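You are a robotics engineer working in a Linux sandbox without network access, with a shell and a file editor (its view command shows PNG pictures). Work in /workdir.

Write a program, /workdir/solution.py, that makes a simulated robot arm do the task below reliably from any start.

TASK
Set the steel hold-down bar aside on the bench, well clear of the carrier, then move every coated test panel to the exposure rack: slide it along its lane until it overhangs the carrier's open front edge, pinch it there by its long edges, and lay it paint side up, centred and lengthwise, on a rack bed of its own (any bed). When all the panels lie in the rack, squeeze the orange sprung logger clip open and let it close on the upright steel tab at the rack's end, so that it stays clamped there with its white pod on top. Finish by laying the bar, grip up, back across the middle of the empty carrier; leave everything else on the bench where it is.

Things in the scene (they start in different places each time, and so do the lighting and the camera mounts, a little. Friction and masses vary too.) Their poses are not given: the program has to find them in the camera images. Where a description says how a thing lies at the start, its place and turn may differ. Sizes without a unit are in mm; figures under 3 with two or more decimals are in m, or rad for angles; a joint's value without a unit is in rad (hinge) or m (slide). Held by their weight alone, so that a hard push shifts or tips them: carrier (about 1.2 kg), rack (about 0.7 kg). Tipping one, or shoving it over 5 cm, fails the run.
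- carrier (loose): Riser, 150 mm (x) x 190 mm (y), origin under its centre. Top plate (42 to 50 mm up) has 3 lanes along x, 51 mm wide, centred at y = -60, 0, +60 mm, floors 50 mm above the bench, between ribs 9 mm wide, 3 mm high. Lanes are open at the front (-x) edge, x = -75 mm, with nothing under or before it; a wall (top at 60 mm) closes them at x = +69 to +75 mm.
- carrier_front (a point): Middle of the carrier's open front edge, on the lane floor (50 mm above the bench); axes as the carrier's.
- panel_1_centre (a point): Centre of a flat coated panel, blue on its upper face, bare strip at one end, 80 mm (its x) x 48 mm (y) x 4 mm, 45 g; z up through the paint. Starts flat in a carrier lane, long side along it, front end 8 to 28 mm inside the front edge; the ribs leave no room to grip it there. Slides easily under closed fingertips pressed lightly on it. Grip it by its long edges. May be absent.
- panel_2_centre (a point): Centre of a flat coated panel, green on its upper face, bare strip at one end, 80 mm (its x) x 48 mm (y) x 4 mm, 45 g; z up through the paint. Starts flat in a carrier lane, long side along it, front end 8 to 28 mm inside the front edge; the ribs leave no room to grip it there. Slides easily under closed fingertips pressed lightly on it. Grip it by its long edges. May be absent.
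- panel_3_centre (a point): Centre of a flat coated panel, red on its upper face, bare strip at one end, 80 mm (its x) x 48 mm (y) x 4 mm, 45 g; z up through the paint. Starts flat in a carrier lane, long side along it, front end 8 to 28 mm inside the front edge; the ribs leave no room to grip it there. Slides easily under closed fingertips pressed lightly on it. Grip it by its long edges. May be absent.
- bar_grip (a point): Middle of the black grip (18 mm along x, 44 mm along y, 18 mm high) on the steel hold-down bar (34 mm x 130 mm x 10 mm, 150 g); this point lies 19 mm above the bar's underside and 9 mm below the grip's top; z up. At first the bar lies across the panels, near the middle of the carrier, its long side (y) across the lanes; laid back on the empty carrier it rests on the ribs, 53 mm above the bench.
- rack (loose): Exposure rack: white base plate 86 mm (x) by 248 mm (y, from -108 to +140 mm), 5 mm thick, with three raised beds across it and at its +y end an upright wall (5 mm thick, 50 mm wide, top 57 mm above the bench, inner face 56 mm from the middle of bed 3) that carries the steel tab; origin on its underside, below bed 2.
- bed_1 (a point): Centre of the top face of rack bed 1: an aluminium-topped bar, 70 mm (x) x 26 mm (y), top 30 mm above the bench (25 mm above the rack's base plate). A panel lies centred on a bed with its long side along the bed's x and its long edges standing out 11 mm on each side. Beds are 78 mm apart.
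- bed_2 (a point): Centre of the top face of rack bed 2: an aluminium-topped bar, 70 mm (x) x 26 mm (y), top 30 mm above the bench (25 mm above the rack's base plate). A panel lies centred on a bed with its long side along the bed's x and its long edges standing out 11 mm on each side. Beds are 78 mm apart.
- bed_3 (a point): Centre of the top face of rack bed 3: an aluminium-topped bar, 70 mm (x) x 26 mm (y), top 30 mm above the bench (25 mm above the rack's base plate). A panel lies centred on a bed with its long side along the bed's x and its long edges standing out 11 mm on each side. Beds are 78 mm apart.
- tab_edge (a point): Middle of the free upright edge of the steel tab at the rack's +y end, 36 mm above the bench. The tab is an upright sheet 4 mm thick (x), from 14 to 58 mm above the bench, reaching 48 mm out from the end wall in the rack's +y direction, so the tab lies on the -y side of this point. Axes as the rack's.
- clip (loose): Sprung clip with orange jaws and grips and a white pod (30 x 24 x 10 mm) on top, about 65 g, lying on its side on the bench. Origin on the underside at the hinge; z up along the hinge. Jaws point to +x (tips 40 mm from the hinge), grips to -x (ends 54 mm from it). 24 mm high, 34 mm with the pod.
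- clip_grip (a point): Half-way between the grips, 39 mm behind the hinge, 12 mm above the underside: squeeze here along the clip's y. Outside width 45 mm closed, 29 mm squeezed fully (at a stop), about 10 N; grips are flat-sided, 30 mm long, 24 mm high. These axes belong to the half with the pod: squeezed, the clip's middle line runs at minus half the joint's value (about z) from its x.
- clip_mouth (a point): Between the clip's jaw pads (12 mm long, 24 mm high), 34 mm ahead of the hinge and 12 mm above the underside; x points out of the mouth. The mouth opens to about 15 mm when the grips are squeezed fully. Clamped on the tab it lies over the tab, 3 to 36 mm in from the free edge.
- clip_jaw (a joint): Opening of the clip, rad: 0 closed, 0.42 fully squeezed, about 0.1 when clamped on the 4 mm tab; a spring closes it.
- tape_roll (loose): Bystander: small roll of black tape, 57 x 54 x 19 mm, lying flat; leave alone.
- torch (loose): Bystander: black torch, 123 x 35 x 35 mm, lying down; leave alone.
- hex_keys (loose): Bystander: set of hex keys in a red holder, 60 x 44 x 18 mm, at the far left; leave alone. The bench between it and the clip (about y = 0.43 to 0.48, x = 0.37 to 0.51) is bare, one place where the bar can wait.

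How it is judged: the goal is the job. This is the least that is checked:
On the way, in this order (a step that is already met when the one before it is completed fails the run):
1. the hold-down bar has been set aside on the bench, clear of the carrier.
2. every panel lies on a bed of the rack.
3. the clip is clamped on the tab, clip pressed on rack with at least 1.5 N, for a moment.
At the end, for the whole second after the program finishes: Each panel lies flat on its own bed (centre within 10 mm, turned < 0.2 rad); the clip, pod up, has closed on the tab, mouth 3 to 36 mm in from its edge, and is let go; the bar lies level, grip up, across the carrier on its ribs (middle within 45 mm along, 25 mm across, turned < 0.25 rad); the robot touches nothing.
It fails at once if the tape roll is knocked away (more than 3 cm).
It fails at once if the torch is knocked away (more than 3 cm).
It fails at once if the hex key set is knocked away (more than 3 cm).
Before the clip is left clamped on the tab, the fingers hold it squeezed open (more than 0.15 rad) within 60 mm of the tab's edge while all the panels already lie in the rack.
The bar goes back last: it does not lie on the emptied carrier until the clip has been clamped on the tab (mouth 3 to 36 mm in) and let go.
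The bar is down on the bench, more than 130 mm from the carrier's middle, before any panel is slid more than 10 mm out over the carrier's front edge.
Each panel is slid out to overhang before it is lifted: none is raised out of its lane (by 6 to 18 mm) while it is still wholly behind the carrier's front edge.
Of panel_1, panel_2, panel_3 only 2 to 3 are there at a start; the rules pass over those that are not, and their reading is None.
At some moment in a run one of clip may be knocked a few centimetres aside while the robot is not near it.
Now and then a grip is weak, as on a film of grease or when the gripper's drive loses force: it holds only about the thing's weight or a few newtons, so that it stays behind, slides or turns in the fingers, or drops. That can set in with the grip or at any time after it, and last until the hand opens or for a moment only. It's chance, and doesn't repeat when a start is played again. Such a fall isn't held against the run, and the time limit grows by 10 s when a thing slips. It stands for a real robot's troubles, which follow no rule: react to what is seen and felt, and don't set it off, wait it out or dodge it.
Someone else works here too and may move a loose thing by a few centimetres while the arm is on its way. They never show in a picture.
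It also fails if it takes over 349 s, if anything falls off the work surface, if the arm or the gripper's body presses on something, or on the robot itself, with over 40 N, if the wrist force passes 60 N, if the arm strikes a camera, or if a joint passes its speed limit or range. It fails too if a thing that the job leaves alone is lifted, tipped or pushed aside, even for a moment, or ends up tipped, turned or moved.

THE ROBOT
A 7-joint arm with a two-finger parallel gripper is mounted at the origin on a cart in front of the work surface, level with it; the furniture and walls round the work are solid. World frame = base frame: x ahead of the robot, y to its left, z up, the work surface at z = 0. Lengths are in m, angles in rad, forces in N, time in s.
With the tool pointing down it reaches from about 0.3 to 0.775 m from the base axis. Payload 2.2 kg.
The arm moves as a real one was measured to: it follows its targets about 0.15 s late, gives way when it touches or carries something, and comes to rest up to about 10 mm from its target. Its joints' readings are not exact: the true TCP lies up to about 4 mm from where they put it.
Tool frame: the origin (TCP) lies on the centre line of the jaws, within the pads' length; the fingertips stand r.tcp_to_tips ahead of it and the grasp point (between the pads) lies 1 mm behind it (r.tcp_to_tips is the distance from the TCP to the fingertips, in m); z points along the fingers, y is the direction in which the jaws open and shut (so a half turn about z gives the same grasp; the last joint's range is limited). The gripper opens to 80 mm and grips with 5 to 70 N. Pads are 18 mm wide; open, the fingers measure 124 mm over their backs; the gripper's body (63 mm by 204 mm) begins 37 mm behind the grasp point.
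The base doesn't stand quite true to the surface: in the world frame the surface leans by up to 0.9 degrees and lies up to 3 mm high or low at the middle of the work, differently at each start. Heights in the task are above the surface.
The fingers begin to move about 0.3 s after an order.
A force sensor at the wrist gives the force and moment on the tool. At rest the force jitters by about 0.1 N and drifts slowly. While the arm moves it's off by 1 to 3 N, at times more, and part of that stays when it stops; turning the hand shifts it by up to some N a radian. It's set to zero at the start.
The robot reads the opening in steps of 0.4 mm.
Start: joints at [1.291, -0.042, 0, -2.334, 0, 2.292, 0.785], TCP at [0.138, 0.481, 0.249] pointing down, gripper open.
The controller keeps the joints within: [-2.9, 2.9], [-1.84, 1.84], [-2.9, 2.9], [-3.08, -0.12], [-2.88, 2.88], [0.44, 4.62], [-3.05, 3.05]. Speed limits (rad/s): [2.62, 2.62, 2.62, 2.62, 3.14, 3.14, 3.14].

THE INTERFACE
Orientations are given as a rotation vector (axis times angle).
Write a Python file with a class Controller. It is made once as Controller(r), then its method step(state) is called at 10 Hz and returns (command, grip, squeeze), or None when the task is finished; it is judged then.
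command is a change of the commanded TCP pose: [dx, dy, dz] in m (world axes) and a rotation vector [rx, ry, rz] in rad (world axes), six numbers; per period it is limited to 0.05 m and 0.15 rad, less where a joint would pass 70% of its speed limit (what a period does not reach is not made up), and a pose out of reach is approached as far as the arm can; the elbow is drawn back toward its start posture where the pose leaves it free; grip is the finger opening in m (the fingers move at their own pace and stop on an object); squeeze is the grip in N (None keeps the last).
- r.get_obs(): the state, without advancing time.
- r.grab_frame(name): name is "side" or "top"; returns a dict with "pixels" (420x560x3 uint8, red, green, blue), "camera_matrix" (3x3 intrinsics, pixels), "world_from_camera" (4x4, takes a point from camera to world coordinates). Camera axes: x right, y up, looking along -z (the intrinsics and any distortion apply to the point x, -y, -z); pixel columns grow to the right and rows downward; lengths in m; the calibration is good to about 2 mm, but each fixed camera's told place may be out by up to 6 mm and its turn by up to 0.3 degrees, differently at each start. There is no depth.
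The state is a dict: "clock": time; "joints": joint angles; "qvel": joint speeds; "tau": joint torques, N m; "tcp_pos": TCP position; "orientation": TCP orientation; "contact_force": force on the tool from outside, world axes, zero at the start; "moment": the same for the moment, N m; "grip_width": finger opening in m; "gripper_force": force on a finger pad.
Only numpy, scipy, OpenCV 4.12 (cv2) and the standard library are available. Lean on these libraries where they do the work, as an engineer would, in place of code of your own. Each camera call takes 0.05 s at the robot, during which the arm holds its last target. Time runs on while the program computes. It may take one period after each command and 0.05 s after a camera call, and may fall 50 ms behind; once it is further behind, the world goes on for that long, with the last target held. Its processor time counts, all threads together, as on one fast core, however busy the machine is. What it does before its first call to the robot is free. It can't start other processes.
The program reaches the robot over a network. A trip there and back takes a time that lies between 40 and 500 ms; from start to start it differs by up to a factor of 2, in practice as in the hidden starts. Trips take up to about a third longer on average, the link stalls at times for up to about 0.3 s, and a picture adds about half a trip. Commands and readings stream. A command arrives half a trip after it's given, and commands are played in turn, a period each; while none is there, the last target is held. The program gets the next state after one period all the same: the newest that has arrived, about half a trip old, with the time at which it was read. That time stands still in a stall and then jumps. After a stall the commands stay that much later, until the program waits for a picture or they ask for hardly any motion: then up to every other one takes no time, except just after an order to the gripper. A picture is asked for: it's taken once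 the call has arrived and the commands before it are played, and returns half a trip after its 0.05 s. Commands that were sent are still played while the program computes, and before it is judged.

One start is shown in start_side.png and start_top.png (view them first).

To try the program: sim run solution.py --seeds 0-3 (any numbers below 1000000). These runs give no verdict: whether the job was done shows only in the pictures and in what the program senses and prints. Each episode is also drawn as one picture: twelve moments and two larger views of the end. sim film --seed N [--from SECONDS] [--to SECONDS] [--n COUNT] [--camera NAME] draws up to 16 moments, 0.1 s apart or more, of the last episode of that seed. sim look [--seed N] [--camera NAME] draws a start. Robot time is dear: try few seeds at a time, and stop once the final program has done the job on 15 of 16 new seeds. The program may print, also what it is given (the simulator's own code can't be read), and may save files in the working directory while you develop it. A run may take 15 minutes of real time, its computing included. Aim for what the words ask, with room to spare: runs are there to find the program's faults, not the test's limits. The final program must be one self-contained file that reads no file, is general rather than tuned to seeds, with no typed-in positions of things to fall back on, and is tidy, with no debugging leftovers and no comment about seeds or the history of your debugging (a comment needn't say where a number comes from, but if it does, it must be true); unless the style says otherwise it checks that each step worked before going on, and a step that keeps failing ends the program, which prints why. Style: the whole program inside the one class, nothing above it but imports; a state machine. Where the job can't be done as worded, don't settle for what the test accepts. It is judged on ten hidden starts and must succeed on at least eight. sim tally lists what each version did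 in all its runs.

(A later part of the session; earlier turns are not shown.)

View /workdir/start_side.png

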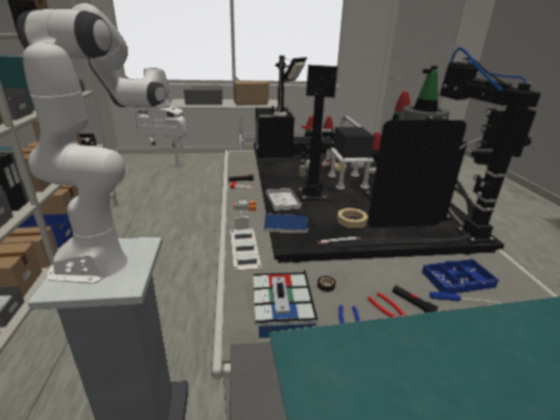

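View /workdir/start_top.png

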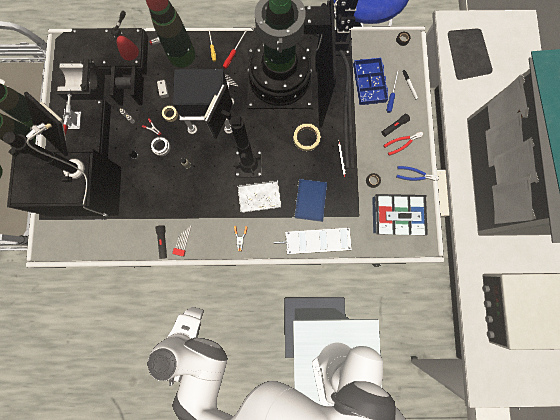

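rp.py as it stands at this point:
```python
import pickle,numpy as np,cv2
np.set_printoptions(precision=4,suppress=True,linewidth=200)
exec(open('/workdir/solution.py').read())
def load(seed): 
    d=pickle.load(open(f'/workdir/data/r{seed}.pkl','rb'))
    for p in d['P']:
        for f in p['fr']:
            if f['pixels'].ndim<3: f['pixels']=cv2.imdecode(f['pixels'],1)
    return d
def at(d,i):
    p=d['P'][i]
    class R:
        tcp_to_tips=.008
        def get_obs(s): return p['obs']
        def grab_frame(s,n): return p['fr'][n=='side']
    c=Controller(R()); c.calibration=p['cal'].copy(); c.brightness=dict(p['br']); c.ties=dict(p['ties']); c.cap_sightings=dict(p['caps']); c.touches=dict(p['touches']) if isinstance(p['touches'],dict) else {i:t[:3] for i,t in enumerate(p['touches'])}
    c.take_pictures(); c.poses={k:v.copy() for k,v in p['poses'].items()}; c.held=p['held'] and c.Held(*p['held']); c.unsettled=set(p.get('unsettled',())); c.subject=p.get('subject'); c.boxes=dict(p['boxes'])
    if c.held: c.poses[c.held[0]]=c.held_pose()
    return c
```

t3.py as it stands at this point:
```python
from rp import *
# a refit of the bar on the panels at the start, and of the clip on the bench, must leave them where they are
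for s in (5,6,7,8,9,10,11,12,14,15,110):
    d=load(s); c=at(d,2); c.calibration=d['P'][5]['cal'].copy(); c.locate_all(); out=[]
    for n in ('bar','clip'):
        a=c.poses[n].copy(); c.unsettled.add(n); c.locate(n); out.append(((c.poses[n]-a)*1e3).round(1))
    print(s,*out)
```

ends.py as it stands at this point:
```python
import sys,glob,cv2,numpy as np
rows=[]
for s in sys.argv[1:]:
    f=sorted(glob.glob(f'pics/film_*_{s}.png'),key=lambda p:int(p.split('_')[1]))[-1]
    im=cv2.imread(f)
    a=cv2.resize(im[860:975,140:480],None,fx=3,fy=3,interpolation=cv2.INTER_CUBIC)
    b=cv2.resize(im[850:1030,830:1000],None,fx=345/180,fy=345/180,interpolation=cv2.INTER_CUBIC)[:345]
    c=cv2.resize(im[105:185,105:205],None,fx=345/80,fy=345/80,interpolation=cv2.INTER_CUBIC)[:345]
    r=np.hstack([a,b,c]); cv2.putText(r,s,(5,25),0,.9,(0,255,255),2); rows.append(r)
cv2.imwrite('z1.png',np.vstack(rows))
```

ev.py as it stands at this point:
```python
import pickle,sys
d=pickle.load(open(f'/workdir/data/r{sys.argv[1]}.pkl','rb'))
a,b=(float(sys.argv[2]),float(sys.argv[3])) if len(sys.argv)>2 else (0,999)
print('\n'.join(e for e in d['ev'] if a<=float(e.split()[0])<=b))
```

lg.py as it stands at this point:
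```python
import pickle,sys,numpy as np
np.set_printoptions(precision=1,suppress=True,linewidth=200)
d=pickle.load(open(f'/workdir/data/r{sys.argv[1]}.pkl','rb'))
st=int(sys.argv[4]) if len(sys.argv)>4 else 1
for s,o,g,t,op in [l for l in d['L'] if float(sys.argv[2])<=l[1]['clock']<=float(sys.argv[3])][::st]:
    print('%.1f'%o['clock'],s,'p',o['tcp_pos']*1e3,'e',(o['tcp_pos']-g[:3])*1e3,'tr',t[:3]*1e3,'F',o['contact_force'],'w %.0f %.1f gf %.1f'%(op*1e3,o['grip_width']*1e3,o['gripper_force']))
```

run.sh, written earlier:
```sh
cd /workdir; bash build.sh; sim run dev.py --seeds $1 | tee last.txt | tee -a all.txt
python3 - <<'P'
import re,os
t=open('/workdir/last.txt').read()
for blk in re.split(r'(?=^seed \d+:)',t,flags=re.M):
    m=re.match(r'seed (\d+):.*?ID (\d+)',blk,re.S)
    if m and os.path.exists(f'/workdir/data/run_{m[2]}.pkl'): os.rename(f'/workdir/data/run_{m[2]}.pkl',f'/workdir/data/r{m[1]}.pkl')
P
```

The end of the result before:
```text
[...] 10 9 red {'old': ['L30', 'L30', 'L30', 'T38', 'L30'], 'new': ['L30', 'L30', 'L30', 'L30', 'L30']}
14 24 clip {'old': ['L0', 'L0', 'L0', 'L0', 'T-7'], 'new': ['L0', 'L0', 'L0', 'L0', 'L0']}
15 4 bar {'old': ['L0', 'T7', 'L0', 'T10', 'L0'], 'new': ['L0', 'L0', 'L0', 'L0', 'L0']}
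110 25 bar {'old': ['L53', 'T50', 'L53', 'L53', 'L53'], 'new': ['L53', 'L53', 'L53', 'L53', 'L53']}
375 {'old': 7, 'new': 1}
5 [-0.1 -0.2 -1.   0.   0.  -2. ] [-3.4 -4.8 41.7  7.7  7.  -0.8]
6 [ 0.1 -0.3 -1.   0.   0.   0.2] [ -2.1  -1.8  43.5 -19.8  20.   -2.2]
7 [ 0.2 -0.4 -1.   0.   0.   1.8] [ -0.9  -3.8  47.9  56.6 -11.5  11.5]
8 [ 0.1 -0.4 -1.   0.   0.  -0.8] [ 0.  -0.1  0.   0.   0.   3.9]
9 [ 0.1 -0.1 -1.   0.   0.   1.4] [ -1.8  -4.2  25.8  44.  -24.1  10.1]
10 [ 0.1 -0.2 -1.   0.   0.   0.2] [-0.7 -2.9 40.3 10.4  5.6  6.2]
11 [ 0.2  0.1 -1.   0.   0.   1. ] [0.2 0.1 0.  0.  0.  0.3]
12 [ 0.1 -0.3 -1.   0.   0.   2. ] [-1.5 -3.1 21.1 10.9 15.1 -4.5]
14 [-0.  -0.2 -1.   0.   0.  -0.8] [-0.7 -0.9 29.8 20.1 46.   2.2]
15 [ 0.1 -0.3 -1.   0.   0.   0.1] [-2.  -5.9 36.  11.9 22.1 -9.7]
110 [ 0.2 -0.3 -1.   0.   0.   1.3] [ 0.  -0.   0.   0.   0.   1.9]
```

```bash
cd /workdir && cat > t3.py <<'E'
from rp import *
for s in (5,6,7,8,9,10,11,12,14,15,110):
    d=load(s); I=[i for i,p in enumerate(d['P']) if p['state']=='survey' and p['subject']!='clip' and p['poses']['clip'][2]<.002]
    out=[]
    for i in I[-2:]:
        c=at(d,i); c.locate_all(); a=c.poses['clip'].copy(); c.unsettled.add('clip'); c.locate('clip'); out.append(((c.poses['clip']-a)*1e3).round(1))
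    print(s,(c.local(c.poses['rack'],a)*1e3).round()[:2],*out)
E
python3 t3.py
```

```text
5 [ 13. 256.] [-0.  -0.   0.   0.   0.   1.3] [-0.   0.1  0.   0.   0.  -2.2]
6 [ 13. 264.] [ 0.1 -0.   0.   0.   0.   1.2] [-0.1 -0.1  0.   0.   0.  -0.1]
7 [-70. 343.] [-0.3 -0.   0.   0.   0.  -4.8] [-0.1 -0.1  0.   0.   0.   1.3]
8 [-12. 273.] [ 0.1 -0.2  0.   0.   0.   5.8] [-0.1 -0.   0.   0.   0.   1.4]
9 [  2. 321.] [ 0.1 -0.1  0.   0.   0.   4.2] [ 0.1 -0.1  0.   0.   0.   3.3]
10 [ -1. 315.] [-0.3  0.1  0.   0.   0.  -6.6] [0.1 0.  0.  0.  0.  0.4]
11 [-22. 289.] [ 0.2  0.1  0.   0.   0.  -1.4] [-0.1 -0.   0.   0.   0.   2.8]
12 [ 49. 335.] [ 0.   0.   0.   0.   0.  -1.6] [0.  0.  0.  0.  0.  0.2]
14 [-22. 208.] [ 0.3  0.1  0.   0.   0.  -1.3] [ 0.3  0.1  0.   0.   0.  -2.7]
15 [ -8. 341.] [0.1 0.  0.  0.  0.  1.3] [ 0.  -0.   0.   0.   0.   0.5]
110 [-25. 270.] [-0.2 -0.1  0.   0.   0.   3.6] [-0.1 -0.   0.   0.   0.   1.7]
```

```bash
cd /workdir && md5sum solution.py && sim run solution.py --seeds 200-203 | tee -a final2.txt; python3 ends.py 200 201 202 203
```

View /workdir/z1.png

```text
4b14d356c415aa597dfa7280165325a3  solution.py
seed 200: ran (168.87 s, 3.71 s of it while the program computed)
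  peaks (forces smoothed over 0.04 s; joint_speed as a share of its limit): {'wrist_N': 11.99, 'joint_speed': 0.4}
  printed:
    Done at 166.7 s.
seed 201: ran (180.41 s, 3.73 s of it while the program computed)
  peaks (forces smoothed over 0.04 s; joint_speed as a share of its limit): {'wrist_N': 11.03, 'joint_speed': 0.4}; upsets: ['clip knocked at 40.5 s']
  printed:
    159.8 s: the grip on bar is weak; gripping again.
    Done at 178.3 s.
seed 202: ran (198.71 s, 5.42 s of it while the program computed)
  peaks (forces smoothed over 0.04 s; joint_speed as a share of its limit): {'wrist_N': 11.05, 'joint_speed': 0.4}; upsets: ['clip knocked at 19.1 s']
  printed:
    Done at 196.4 s.
seed 203: ran (273.97 s, 7.66 s of it while the program computed)
  peaks (forces smoothed over 0.04 s; joint_speed as a share of its limit): {'wrist_N': 12.87, 'joint_speed': 0.42}; upsets: ['rack was moved 23 mm at 12.3 s', 'clip knocked at 23.1 s']
  printed:
    35.3 s, park_bar (bar): it came to rest 22 mm off the expected height
    209.8 s, pick_bar (bar): the fingers landed on something
    228.9 s, pick_bar (bar): the fingers landed on something
    248.0 s, pick_bar (bar): the fingers landed on something
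    267.1 s, pick_bar (bar): the fingers landed on something
    Giving up: pick_bar keeps failing (bar).
seed 200 drawn, picture: /workdir/pics/film_58_200.png
seed 201 drawn, picture: /workdir/pics/film_58_201.png
seed 202 drawn, picture: /workdir/pics/film_58_202.png
seed 203 drawn, picture: /workdir/pics/film_58_203.png
4 run
```

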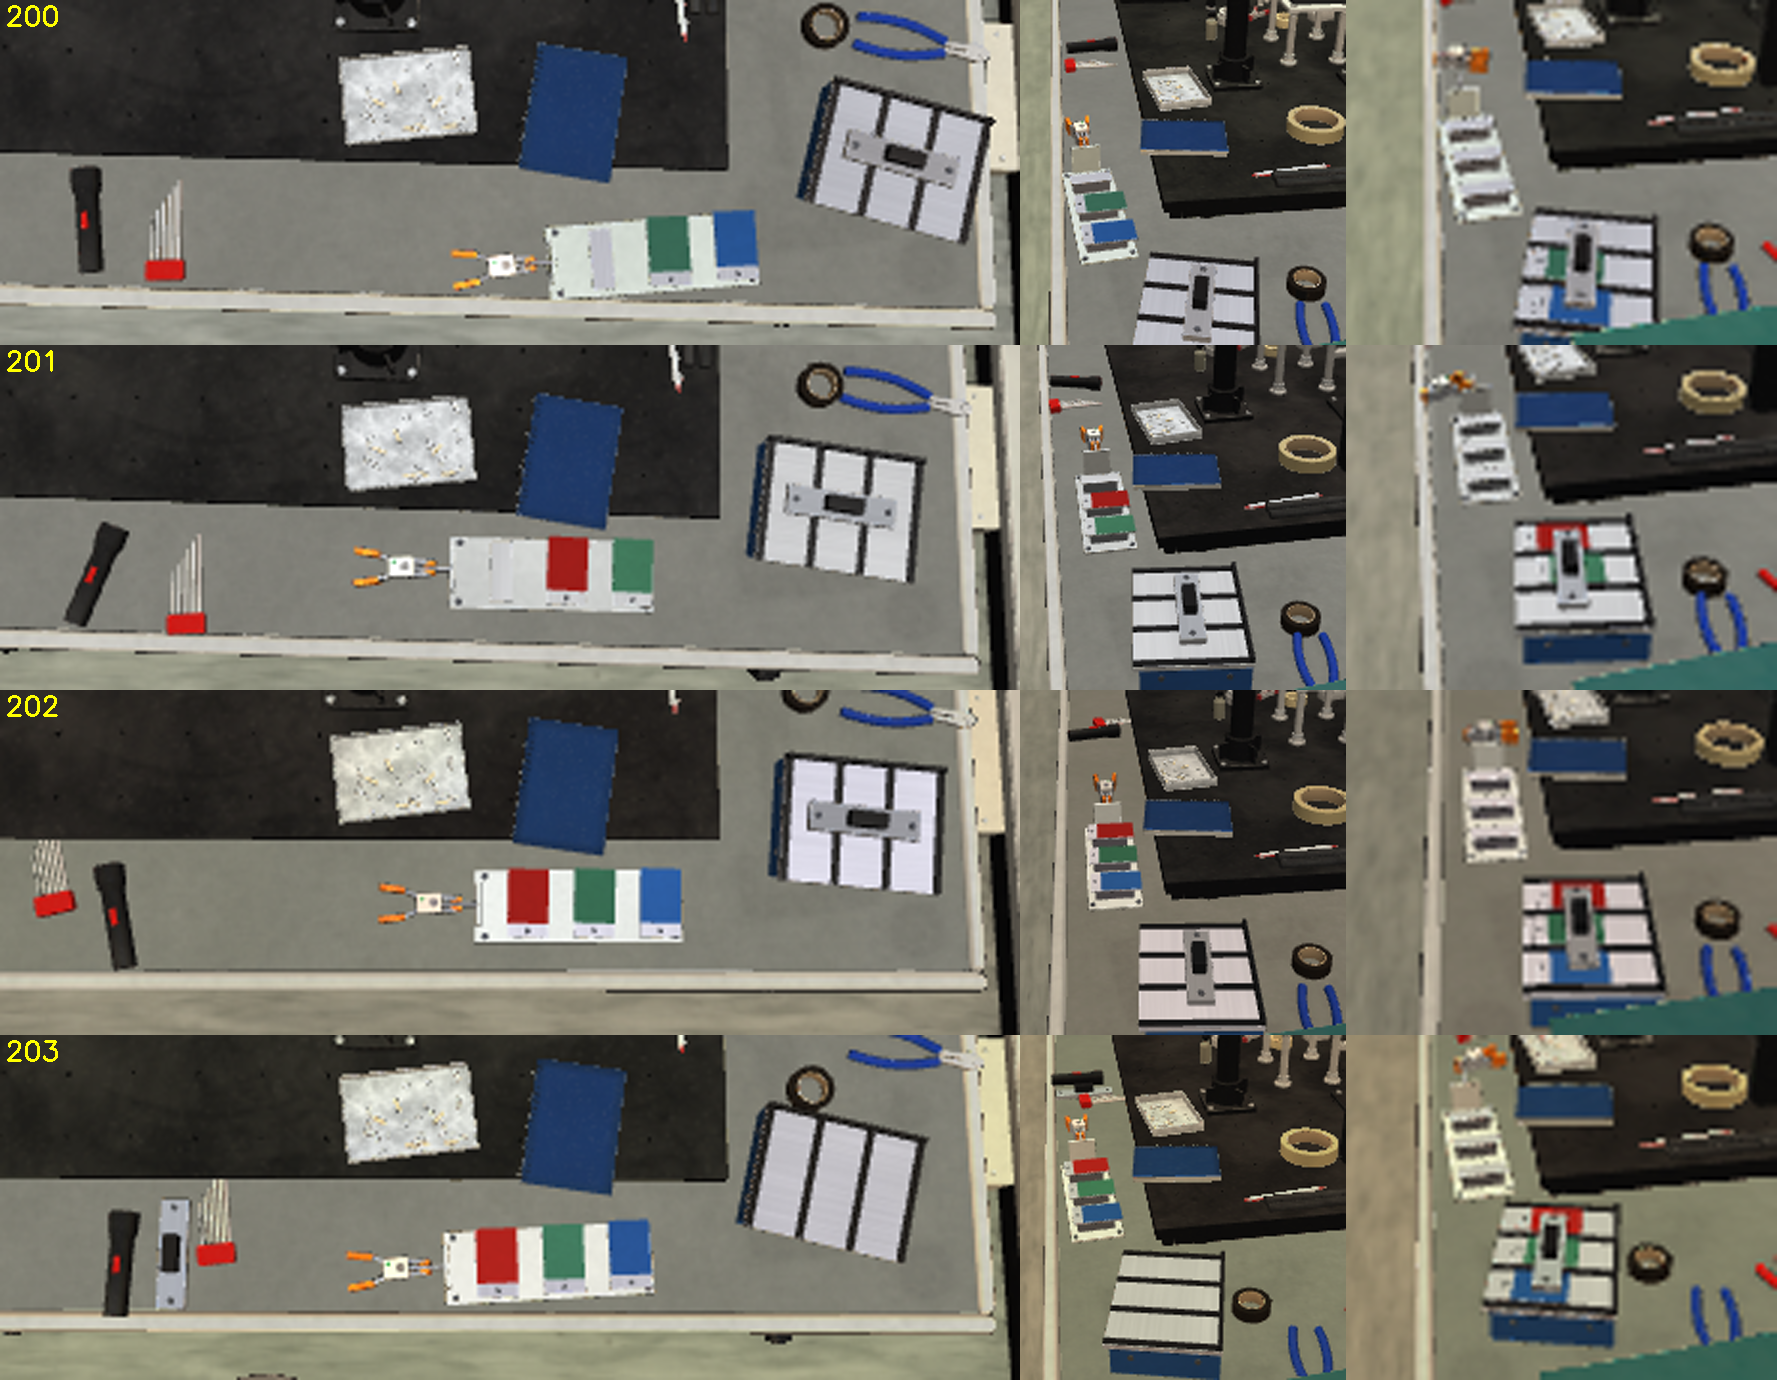

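```bash
cd /workdir && sim tally | tail -1; sim film --seed 203 --from 20 --to 44 --n 16 --camera top; bash run.sh 203; python3 ev.py 203 0 60; python3 ev.py 203 190 240
```

```text
version 15, solution.py as it stands: 4 runs, on seeds 200-203; peak wrist force 13 N, highest fall 1 mm, largest shift of a thing to be left alone 6 mm
picture: /workdir/pics/part_6_203.png
seed 203: ran (275.7 s, 7.8 s of it while the program computed)
  peaks (forces smoothed over 0.04 s; joint_speed as a share of its limit): {'wrist_N': 12.88, 'joint_speed': 0.41}; upsets: ['rack was moved 23 mm at 12.5 s', 'clip knocked at 23.1 s']
  printed:
    ID 96584956
    35.7 s, park_bar (bar): it came to rest 23 mm off the expected height
    210.5 s, pick_bar (bar): the fingers landed on something
    229.7 s, pick_bar (bar): the fingers landed on something
    248.9 s, pick_bar (bar): the fingers landed on something
    268.0 s, pick_bar (bar): the fingers landed on something
    Giving up: pick_bar keeps failing (bar).
seed 203 drawn, picture: /workdir/pics/film_59_203.png
1 run
0.3 pic 0
1.7 -> feel_bench None
5.7 pic 1
9.6    touch err 4.7
14.0 pic 2
14.0 -> pick_bar bar
17.6 pic 3
17.6    track bar True 0.75 side [0. 0. 0.] 
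21.4    touch err 0.2
22.2    grasp bar [ 0.522 -0.222  0.075  0.     0.     1.365] [0.    0.    0.021] 0.038
28.8 -> park_bar bar
28.8    track rack True 0.98 top [-11.2  20.   -6.2] 
35.7 -> recover bar
37.1 -> park_bar bar
41.9    release [ 4.4810e-01  5.6050e-01  5.8000e-03  3.1000e-03  8.0000e-04 -1.5811e+00] False [0.5 1.4 1.8]
42.8 -> survey bar
47.3 pic 4
47.3    track clip True 0.93 top [ 16.6  22.  147.4] 
47.3    track bar True 0.95 top [-0.4 -1.9  4. ] 
47.3    free fit bar [ 0.4484  0.5601  0.      0.      0.     -1.5772]
47.3    free fit bar [ 0.447   0.5583  0.0075 -0.0539  0.0232 -1.559 ]
47.3    free fit bar [ 0.447   0.5583  0.0077 -0.0582  0.0269 -1.5589]
47.3    LOC bar [ 0.4484  0.5596  0.      0.      0.     -1.5698] 
47.3 -> slide_panel red
53.5 pic 5
53.5    track red True 0.76 side [ 0.2  1.1 28. ] overhang -20.9
57.0    touch err 0.2
190.0    release [ 4.2880e-01  2.9460e-01  3.8400e-02  4.0000e-04  2.4000e-03 -1.5122e+00] [-0.      0.0244  0.0503] [-0.1  1.7 -0.2]
191.1 -> survey clip
195.8 pic 24
195.8    track clip True 0.95 top [-1.  -2.8  1.5] ('mouth', array([-1.1, 27.2, 50.4]))
195.8    free fit clip [ 0.4284  0.2922  0.03    0.      0.     -1.5107]
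195.8    free fit clip [ 0.4287  0.2922  0.0305  0.0138  0.0039 -1.5124]
195.8    free fit clip [ 0.4287  0.2924  0.0305  0.0163  0.0083 -1.5109]
195.8    LOC clip [ 0.4287  0.2924  0.0305  0.0163  0.0083 -1.5109] ('mouth', array([-0.4, 26.7, 42.3]))
195.8 -> pick_bar bar
200.6 pic 25
200.6    track bar False 0.90 side [0. 0. 0.] 
204.7 pic 26
204.7    track bar True 0.95 top [-0.1 -0.   0.2] 
207.9    grasp bar [ 0.449  0.56   0.021  0.     0.    -0.   ] [0.    0.    0.021] 0.038
210.5 -> recover bar
211.2 -> survey bar
215.0 pic 27
215.0    track bar True 0.95 top [ 0.1 -0.   0.1] 
215.0    free fit bar [ 0.4488  0.56    0.      0.      0.     -1.5711]
215.0    free fit bar [ 0.4475  0.5588  0.006  -0.0531  0.019  -1.5586]
215.0    free fit bar [ 0.4474  0.5588  0.006  -0.0525  0.0192 -1.5591]
215.0    LOC bar [ 0.4489  0.5599  0.      0.      0.     -1.5703] 
215.0 -> pick_bar bar
219.7 pic 28
219.7    track bar False 0.90 side [0. 0. 0.] 
223.8 pic 29
223.8    track bar True 0.95 top [-0.   0.  -1.7] 
227.1    grasp bar [ 0.449  0.56   0.021  0.     0.    -0.001] [0.    0.    0.021] 0.038
229.7 -> recover bar
230.3 -> survey bar
234.4 pic 30
234.4    track bar True 0.95 top [-0.   0.   0.7] 
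234.4    free fit bar [ 0.449   0.5601  0.      0.      0.     -1.5713]
234.4    free fit bar [ 0.4478  0.5589  0.0062 -0.0408  0.023  -1.564 ]
234.4    free fit bar [ 0.4478  0.5587  0.0066 -0.0389  0.0176 -1.5642]
234.4    LOC bar [ 0.4491  0.56    0.      0.      0.     -1.5713] 
234.4 -> pick_bar bar
239.1 pic 31
239.1    track bar False 0.89 side [0. 0. 0.]
```

View /workdir/pics/part_6_203.png

```bash
cd /workdir && cat > t4.py <<'E'
from rp import *
d=load(203); rows=[]
for i in (0,2,3,4,26):
    c=at(d,i)
    ys,xs=np.meshgrid(np.arange(.72,.15,-.0005),np.arange(.56,.35,-.0005))
    uv=c.project(c.view('top'),np.stack([xs,ys,0*xs+.01],-1)).astype(np.float32)
    im=cv2.remap(d['P'][i]['fr'][0]['pixels'],uv,None,cv2.INTER_CUBIC)[...,::-1].copy()
    for y in np.arange(.2,.71,.05): cv2.putText(im,'|%.2f'%y,(int((.72-y)/.0005),15),0,.45,(0,255,255),1)
    rows.append(cv2.resize(im,None,fx=.8,fy=.8)); print(i,c.poses.get('clip'),c.poses.get('rack'))
cv2.imwrite('z1.png',np.vstack(rows))
E
python3 t4.py; python3 lg.py 203 33 43 3; python3 lg.py 203 208 211 2
```

View /workdir/z1.png

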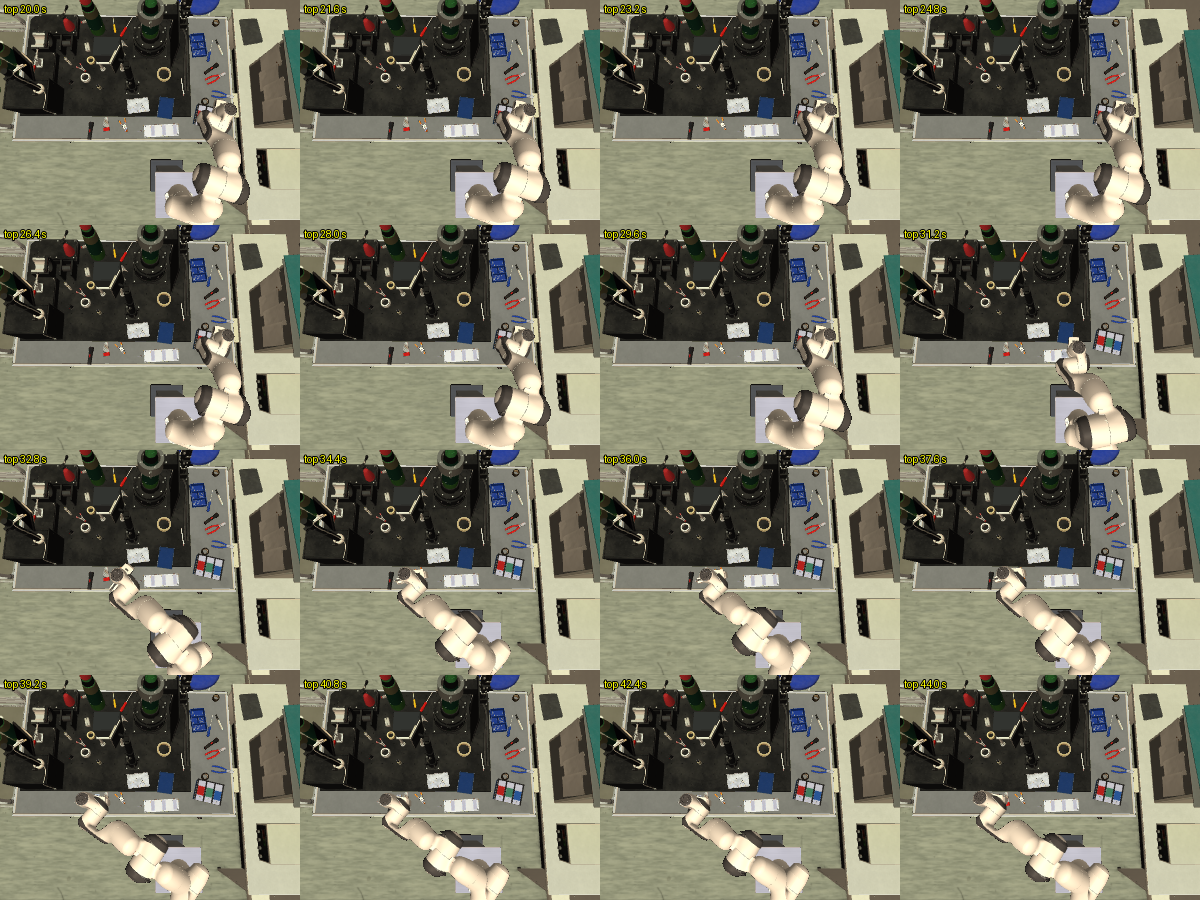

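```text
0 None None
2 [ 0.4651  0.3749  0.      0.      0.     -2.7264] [0.4493 0.078  0.     0.     0.     0.0625]
3 [ 0.4653  0.375   0.      0.      0.     -2.7264] [0.45   0.0781 0.     0.     0.     0.0625]
4 [ 0.4655  0.3751  0.      0.      0.     -2.7264] [0.439  0.0982 0.     0.     0.     0.0564]
26 [ 0.4286  0.2924  0.0305  0.0163  0.0083 -1.5109] [0.4401 0.0984 0.     0.     0.     0.0579]
33.0 park_bar p [439.4 358.  113.8] e [ -8.3 -48.5   7.7] tr [-5.6 -0.1  5.7] F [-0.3  0.4 -1.6] w 0 17.8 gf 45.0
33.3 park_bar p [438.9 386.1 113.4] e [ -8.3 -40.9   7.5] tr [-5.6 -0.1  5.7] F [-0.6  1.  -0.5] w 0 17.8 gf 45.0
33.6 park_bar p [438.6 410.9 112.8] e [ -8.3 -29.2   7. ] tr [-5.6 -0.1  5.7] F [ 0.3  0.5 -1.7] w 0 17.8 gf 45.0
33.9 park_bar p [438.7 429.1 112.4] e [ -8.1 -15.7   6.6] tr [-5.6 -0.1  5.7] F [-0.5  1.2 -1.1] w 0 17.8 gf 45.0
34.2 park_bar p [439.1 439.2 111.8] e [-7.7 -5.6 22.8] tr [-0.8  2.7  1.3] F [-0.3  0.7 -1.1] w 0 17.8 gf 45.0
34.5 park_bar p [440.4 441.4 108.6] e [-6.4 -3.4 47.6] tr [0.3 3.1 0.7] F [-0.2  1.1 -0.1] w 0 17.8 gf 45.0
34.8 park_bar p [440.8 439.5  81.3] e [-6.  -5.3 32. ] tr [0.3 3.1 0.7] F [ 0.2  0.1 -1.3] w 0 17.8 gf 45.0
35.1 park_bar p [441.8 440.5  55.6] e [-5.  -4.3 16.8] tr [4.2 6.5 0.1] F [-0.2  1.  -2. ] w 0 17.8 gf 45.0
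35.4 park_bar p [443.9 442.6  48.5] e [-2.9 -2.2 16.7] tr [ 4.5  6.6 -1.2] F [-0.1  0.6  0.6] w 0 17.8 gf 45.0
35.7 recover p [447.4 446.   45.4] e [0. 0. 0.] tr [ 4.5  6.3 -4.2] F [-2.9 -0.4  8.7] w 0 17.8 gf 45.0
36.0 recover p [447.8 446.9  41.5] e [ 0.4  0.8 -3.9] tr [ 4.5  6.3 -4.2] F [0.6 1.9 4.9] w 0 17.8 gf 30.0
36.3 recover p [449.6 449.   41.1] e [ 2.2  2.9 -6. ] tr [ 3.6  5.2 -2.6] F [-0.4  1.4 -1.8] w 0 17.8 gf 30.0
36.6 recover p [449.6 449.   41.1] e [  2.2   3.  -15. ] tr [ 2.6  3.8 -0.5] F [-0.1  1.1 -1.3] w 0 17.8 gf 30.0
36.9 recover p [451.2 450.6  43.3] e [  3.8   4.5 -12.8] tr [0.9 1.6 2.6] F [-0.2  1.2 -1.7] w 0 17.8 gf 30.0
37.2 park_bar p [451.7 451.1  51. ] e [  4.3   5.1 -14.9] tr [-1.3 -0.8  4.9] F [-0.3  1.  -1.2] w 0 17.8 gf 30.0
37.5 park_bar p [450.4 449.8  53.8] e [  3.    3.8 -42.2] tr [-1.5 -1.2  5.2] F [-0.2  1.  -1.5] w 0 17.8 gf 30.0
37.8 park_bar p [451.3 450.6  73.7] e [  3.9   4.6 -32.1] tr [-1.5 -1.2  5.2] F [-0.5  2.3 -1.4] w 0 17.8 gf 30.0
38.1 park_bar p [450.5 449.8 104.4] e [  3.2 -14.   -1.3] tr [-4.3 -2.4  5.5] F [-0.3  1.2  0.4] w 0 17.8 gf 30.0
38.4 park_bar p [447.5 446.8 105.4] e [  0.5 -77.    0.2] tr [-4.3 -2.4  5.5] F [-0.4  0.8 -1.5] w 0 17.8 gf 30.0
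38.7 park_bar p [440.1 473.7 114.9] e [ -6.7 -86.1   9.9] tr [-4.3 -2.4  5.5] F [ 0.9 -1.1 -0.9] w 0 17.8 gf 30.0
39.0 park_bar p [435.1 533.3 114.5] e [-11.7 -26.5  11.8] tr [-2.7 -0.8  3.9] F [-1.2  1.4 -1.6] w 0 17.8 gf 30.0
39.3 park_bar p [440.6 553.7 109. ] e [-6.2 -6.1 30.5] tr [1.1 2.9 1.5] F [-0.5  1.  -1.5] w 0 17.8 gf 30.0
39.6 park_bar p [442.8 554.2 101.8] e [-4.  -5.6 47.5] tr [1.1 2.9 1.5] F [0.5 0.4 1.5] w 0 17.8 gf 30.0
39.9 park_bar p [442.2 553.6  69.7] e [-4.6 -6.2 24.7] tr [2.7 4.5 1.2] F [-0.3  0.1 -2.4] w 0 17.8 gf 30.0
40.2 park_bar p [443.1 554.7  52.8] e [-3.7 -5.1 18.3] tr [4.5 7.5 0.7] F [ 0.4  1.3 -1.1] w 0 17.8 gf 30.0
40.4 park_bar p [444.2 556.1  49.3] e [-2.6 -3.7 18.3] tr [ 5.4  8.6 -2.9] F [ 0.3  0.9 -0.2] w 0 17.8 gf 30.0
40.8 park_bar p [446.8 559.2  34.3] e [-0.  -0.6  3.3] tr [ 4.8  8.4 -2.4] F [ 0.3  0.9 -0.9] w 0 17.8 gf 30.0
41.1 park_bar p [447.7 560.3  29.8] e [0.9 0.5 2.3] tr [ 4.6  8.3 -2.4] F [-0.   1.3 -1.4] w 0 17.8 gf 30.0
41.4 park_bar p [448.1 560.8  30.1] e [1.3 1.  6.1] tr [ 3.8  7.7 -2.4] F [ 0.1  1.  -1.4] w 0 17.8 gf 30.0
41.7 park_bar p [447.9 560.6  28. ] e [1.1 0.7 6.3] tr [ 3.5  7.5 -2.4] F [-0.1  0.9  0.9] w 0 17.8 gf 30.0
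42.0 park_bar p [447.8 560.5  27.6] e [1.  0.7 0.8] tr [ 3.3  7.4 -2.4] F [1.1 0.9 3.2] w 34 17.8 gf 30.0
42.3 park_bar p [447.8 560.5  27.5] e [1.  0.7 0.7] tr [ 3.3  7.4 -2.4] F [0.8 1.2 4.3] w 34 17.8 gf 30.0
42.6 park_bar p [447.7 561.1  27.8] e [0.9 1.3 0.9] tr [ 3.3  7.4 -2.4] F [0.1 1.6 0. ] w 34 20.4 gf 0.0
42.9 survey p [447.4 561.3  27.7] e [ 0.6  1.5 -6.5] tr [ 3.   6.5 -2.9] F [0.  1.3 0. ] w 34 34.0 gf 0.0
208.0 pick_bar p [446.  555.6  85.7] e [-2.8 -4.4 22. ] tr [4.8 5.4 0.1] F [-0.1  1.8 -0.4] w 38 38.2 gf 0.0
208.2 pick_bar p [446.1 555.7  75.2] e [-2.7 -4.3 20.1] tr [ 5.5  6.6 -0.7] F [-0.7  1.2 -0.7] w 38 38.2 gf 0.0
208.4 pick_bar p [447.6 557.5  70.6] e [-1.2 -2.5 24.1] tr [ 5.3  6.6 -1.4] F [-0.6  1.3  0.2] w 38 38.2 gf 0.0
208.7 pick_bar p [448.9 558.6  61. ] e [ 0.1 -1.4 18.8] tr [ 5.2  7.1 -1.8] F [-0.7  1.4  1.2] w 38 38.2 gf 0.0
208.8 pick_bar p [449.2 558.6  50.8] e [ 0.4 -1.4  8.6] tr [ 5.1  7.6 -1.4] F [-0.1  1.6  0.2] w 38 38.2 gf 0.0
209.1 pick_bar p [449.4 559.   43. ] e [ 0.6 -1.   2.6] tr [ 4.9  7.7 -1.9] F [-0.3  1.5  0.4] w 38 38.2 gf 0.0
209.2 pick_bar p [450.3 560.4  43.1] e [1.5 0.4 6.3] tr [ 4.3  7.4 -2.1] F [-0.2  1.1  0.3] w 38 38.2 gf 0.0
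209.4 pick_bar p [450.4 560.9  43.4] e [ 1.6  0.9 10.2] tr [ 3.7  7.  -2.4] F [-0.6  1.5  0.1] w 38 38.2 gf 0.0
209.6 pick_bar p [449.7 560.2  40. ] e [ 0.9  0.2 10.4] tr [ 3.7  7.2 -2.9] F [-0.3  1.8 -0. ] w 38 38.2 gf 0.0
209.8 pick_bar p [449.1 559.7  35.4] e [ 0.3 -0.3  9.5] tr [ 3.7  7.4 -2.9] F [0.1 1.8 0.3] w 38 38.2 gf 0.0
210.1 pick_bar p [448.7 559.4  31.3] e [-0.1 -0.6  9. ] tr [ 3.7  7.6 -2.7] F [-0.5  1.4 -0.1] w 38 38.2 gf 0.0
210.2 pick_bar p [448.6 559.3  27.8] e [-0.2 -0.7  5.5] tr [ 3.8  7.8 -2.9] F [-0.3  1.3  1.8] w 38 38.2 gf 1.1
210.4 pick_bar p [448.9 559.8  27.6] e [ 0.1 -0.2  5.4] tr [ 3.7  7.7 -4.7] F [-0.8  0.6  4.5] w 38 38.2 gf 2.1
210.7 recover p [448.9 559.9  27.6] e [0.  0.1 0. ] tr [ 3.7  7.7 -4.7] F [-1.3  0.3  5.2] w 38 38.2 gf 2.3
210.8 recover p [448.9 560.   27.5] e [ 0.   0.2 -0.1] tr [ 3.7  7.7 -4.7] F [-1.3  0.4  6.5] w 38 38.2 gf 3.0
```

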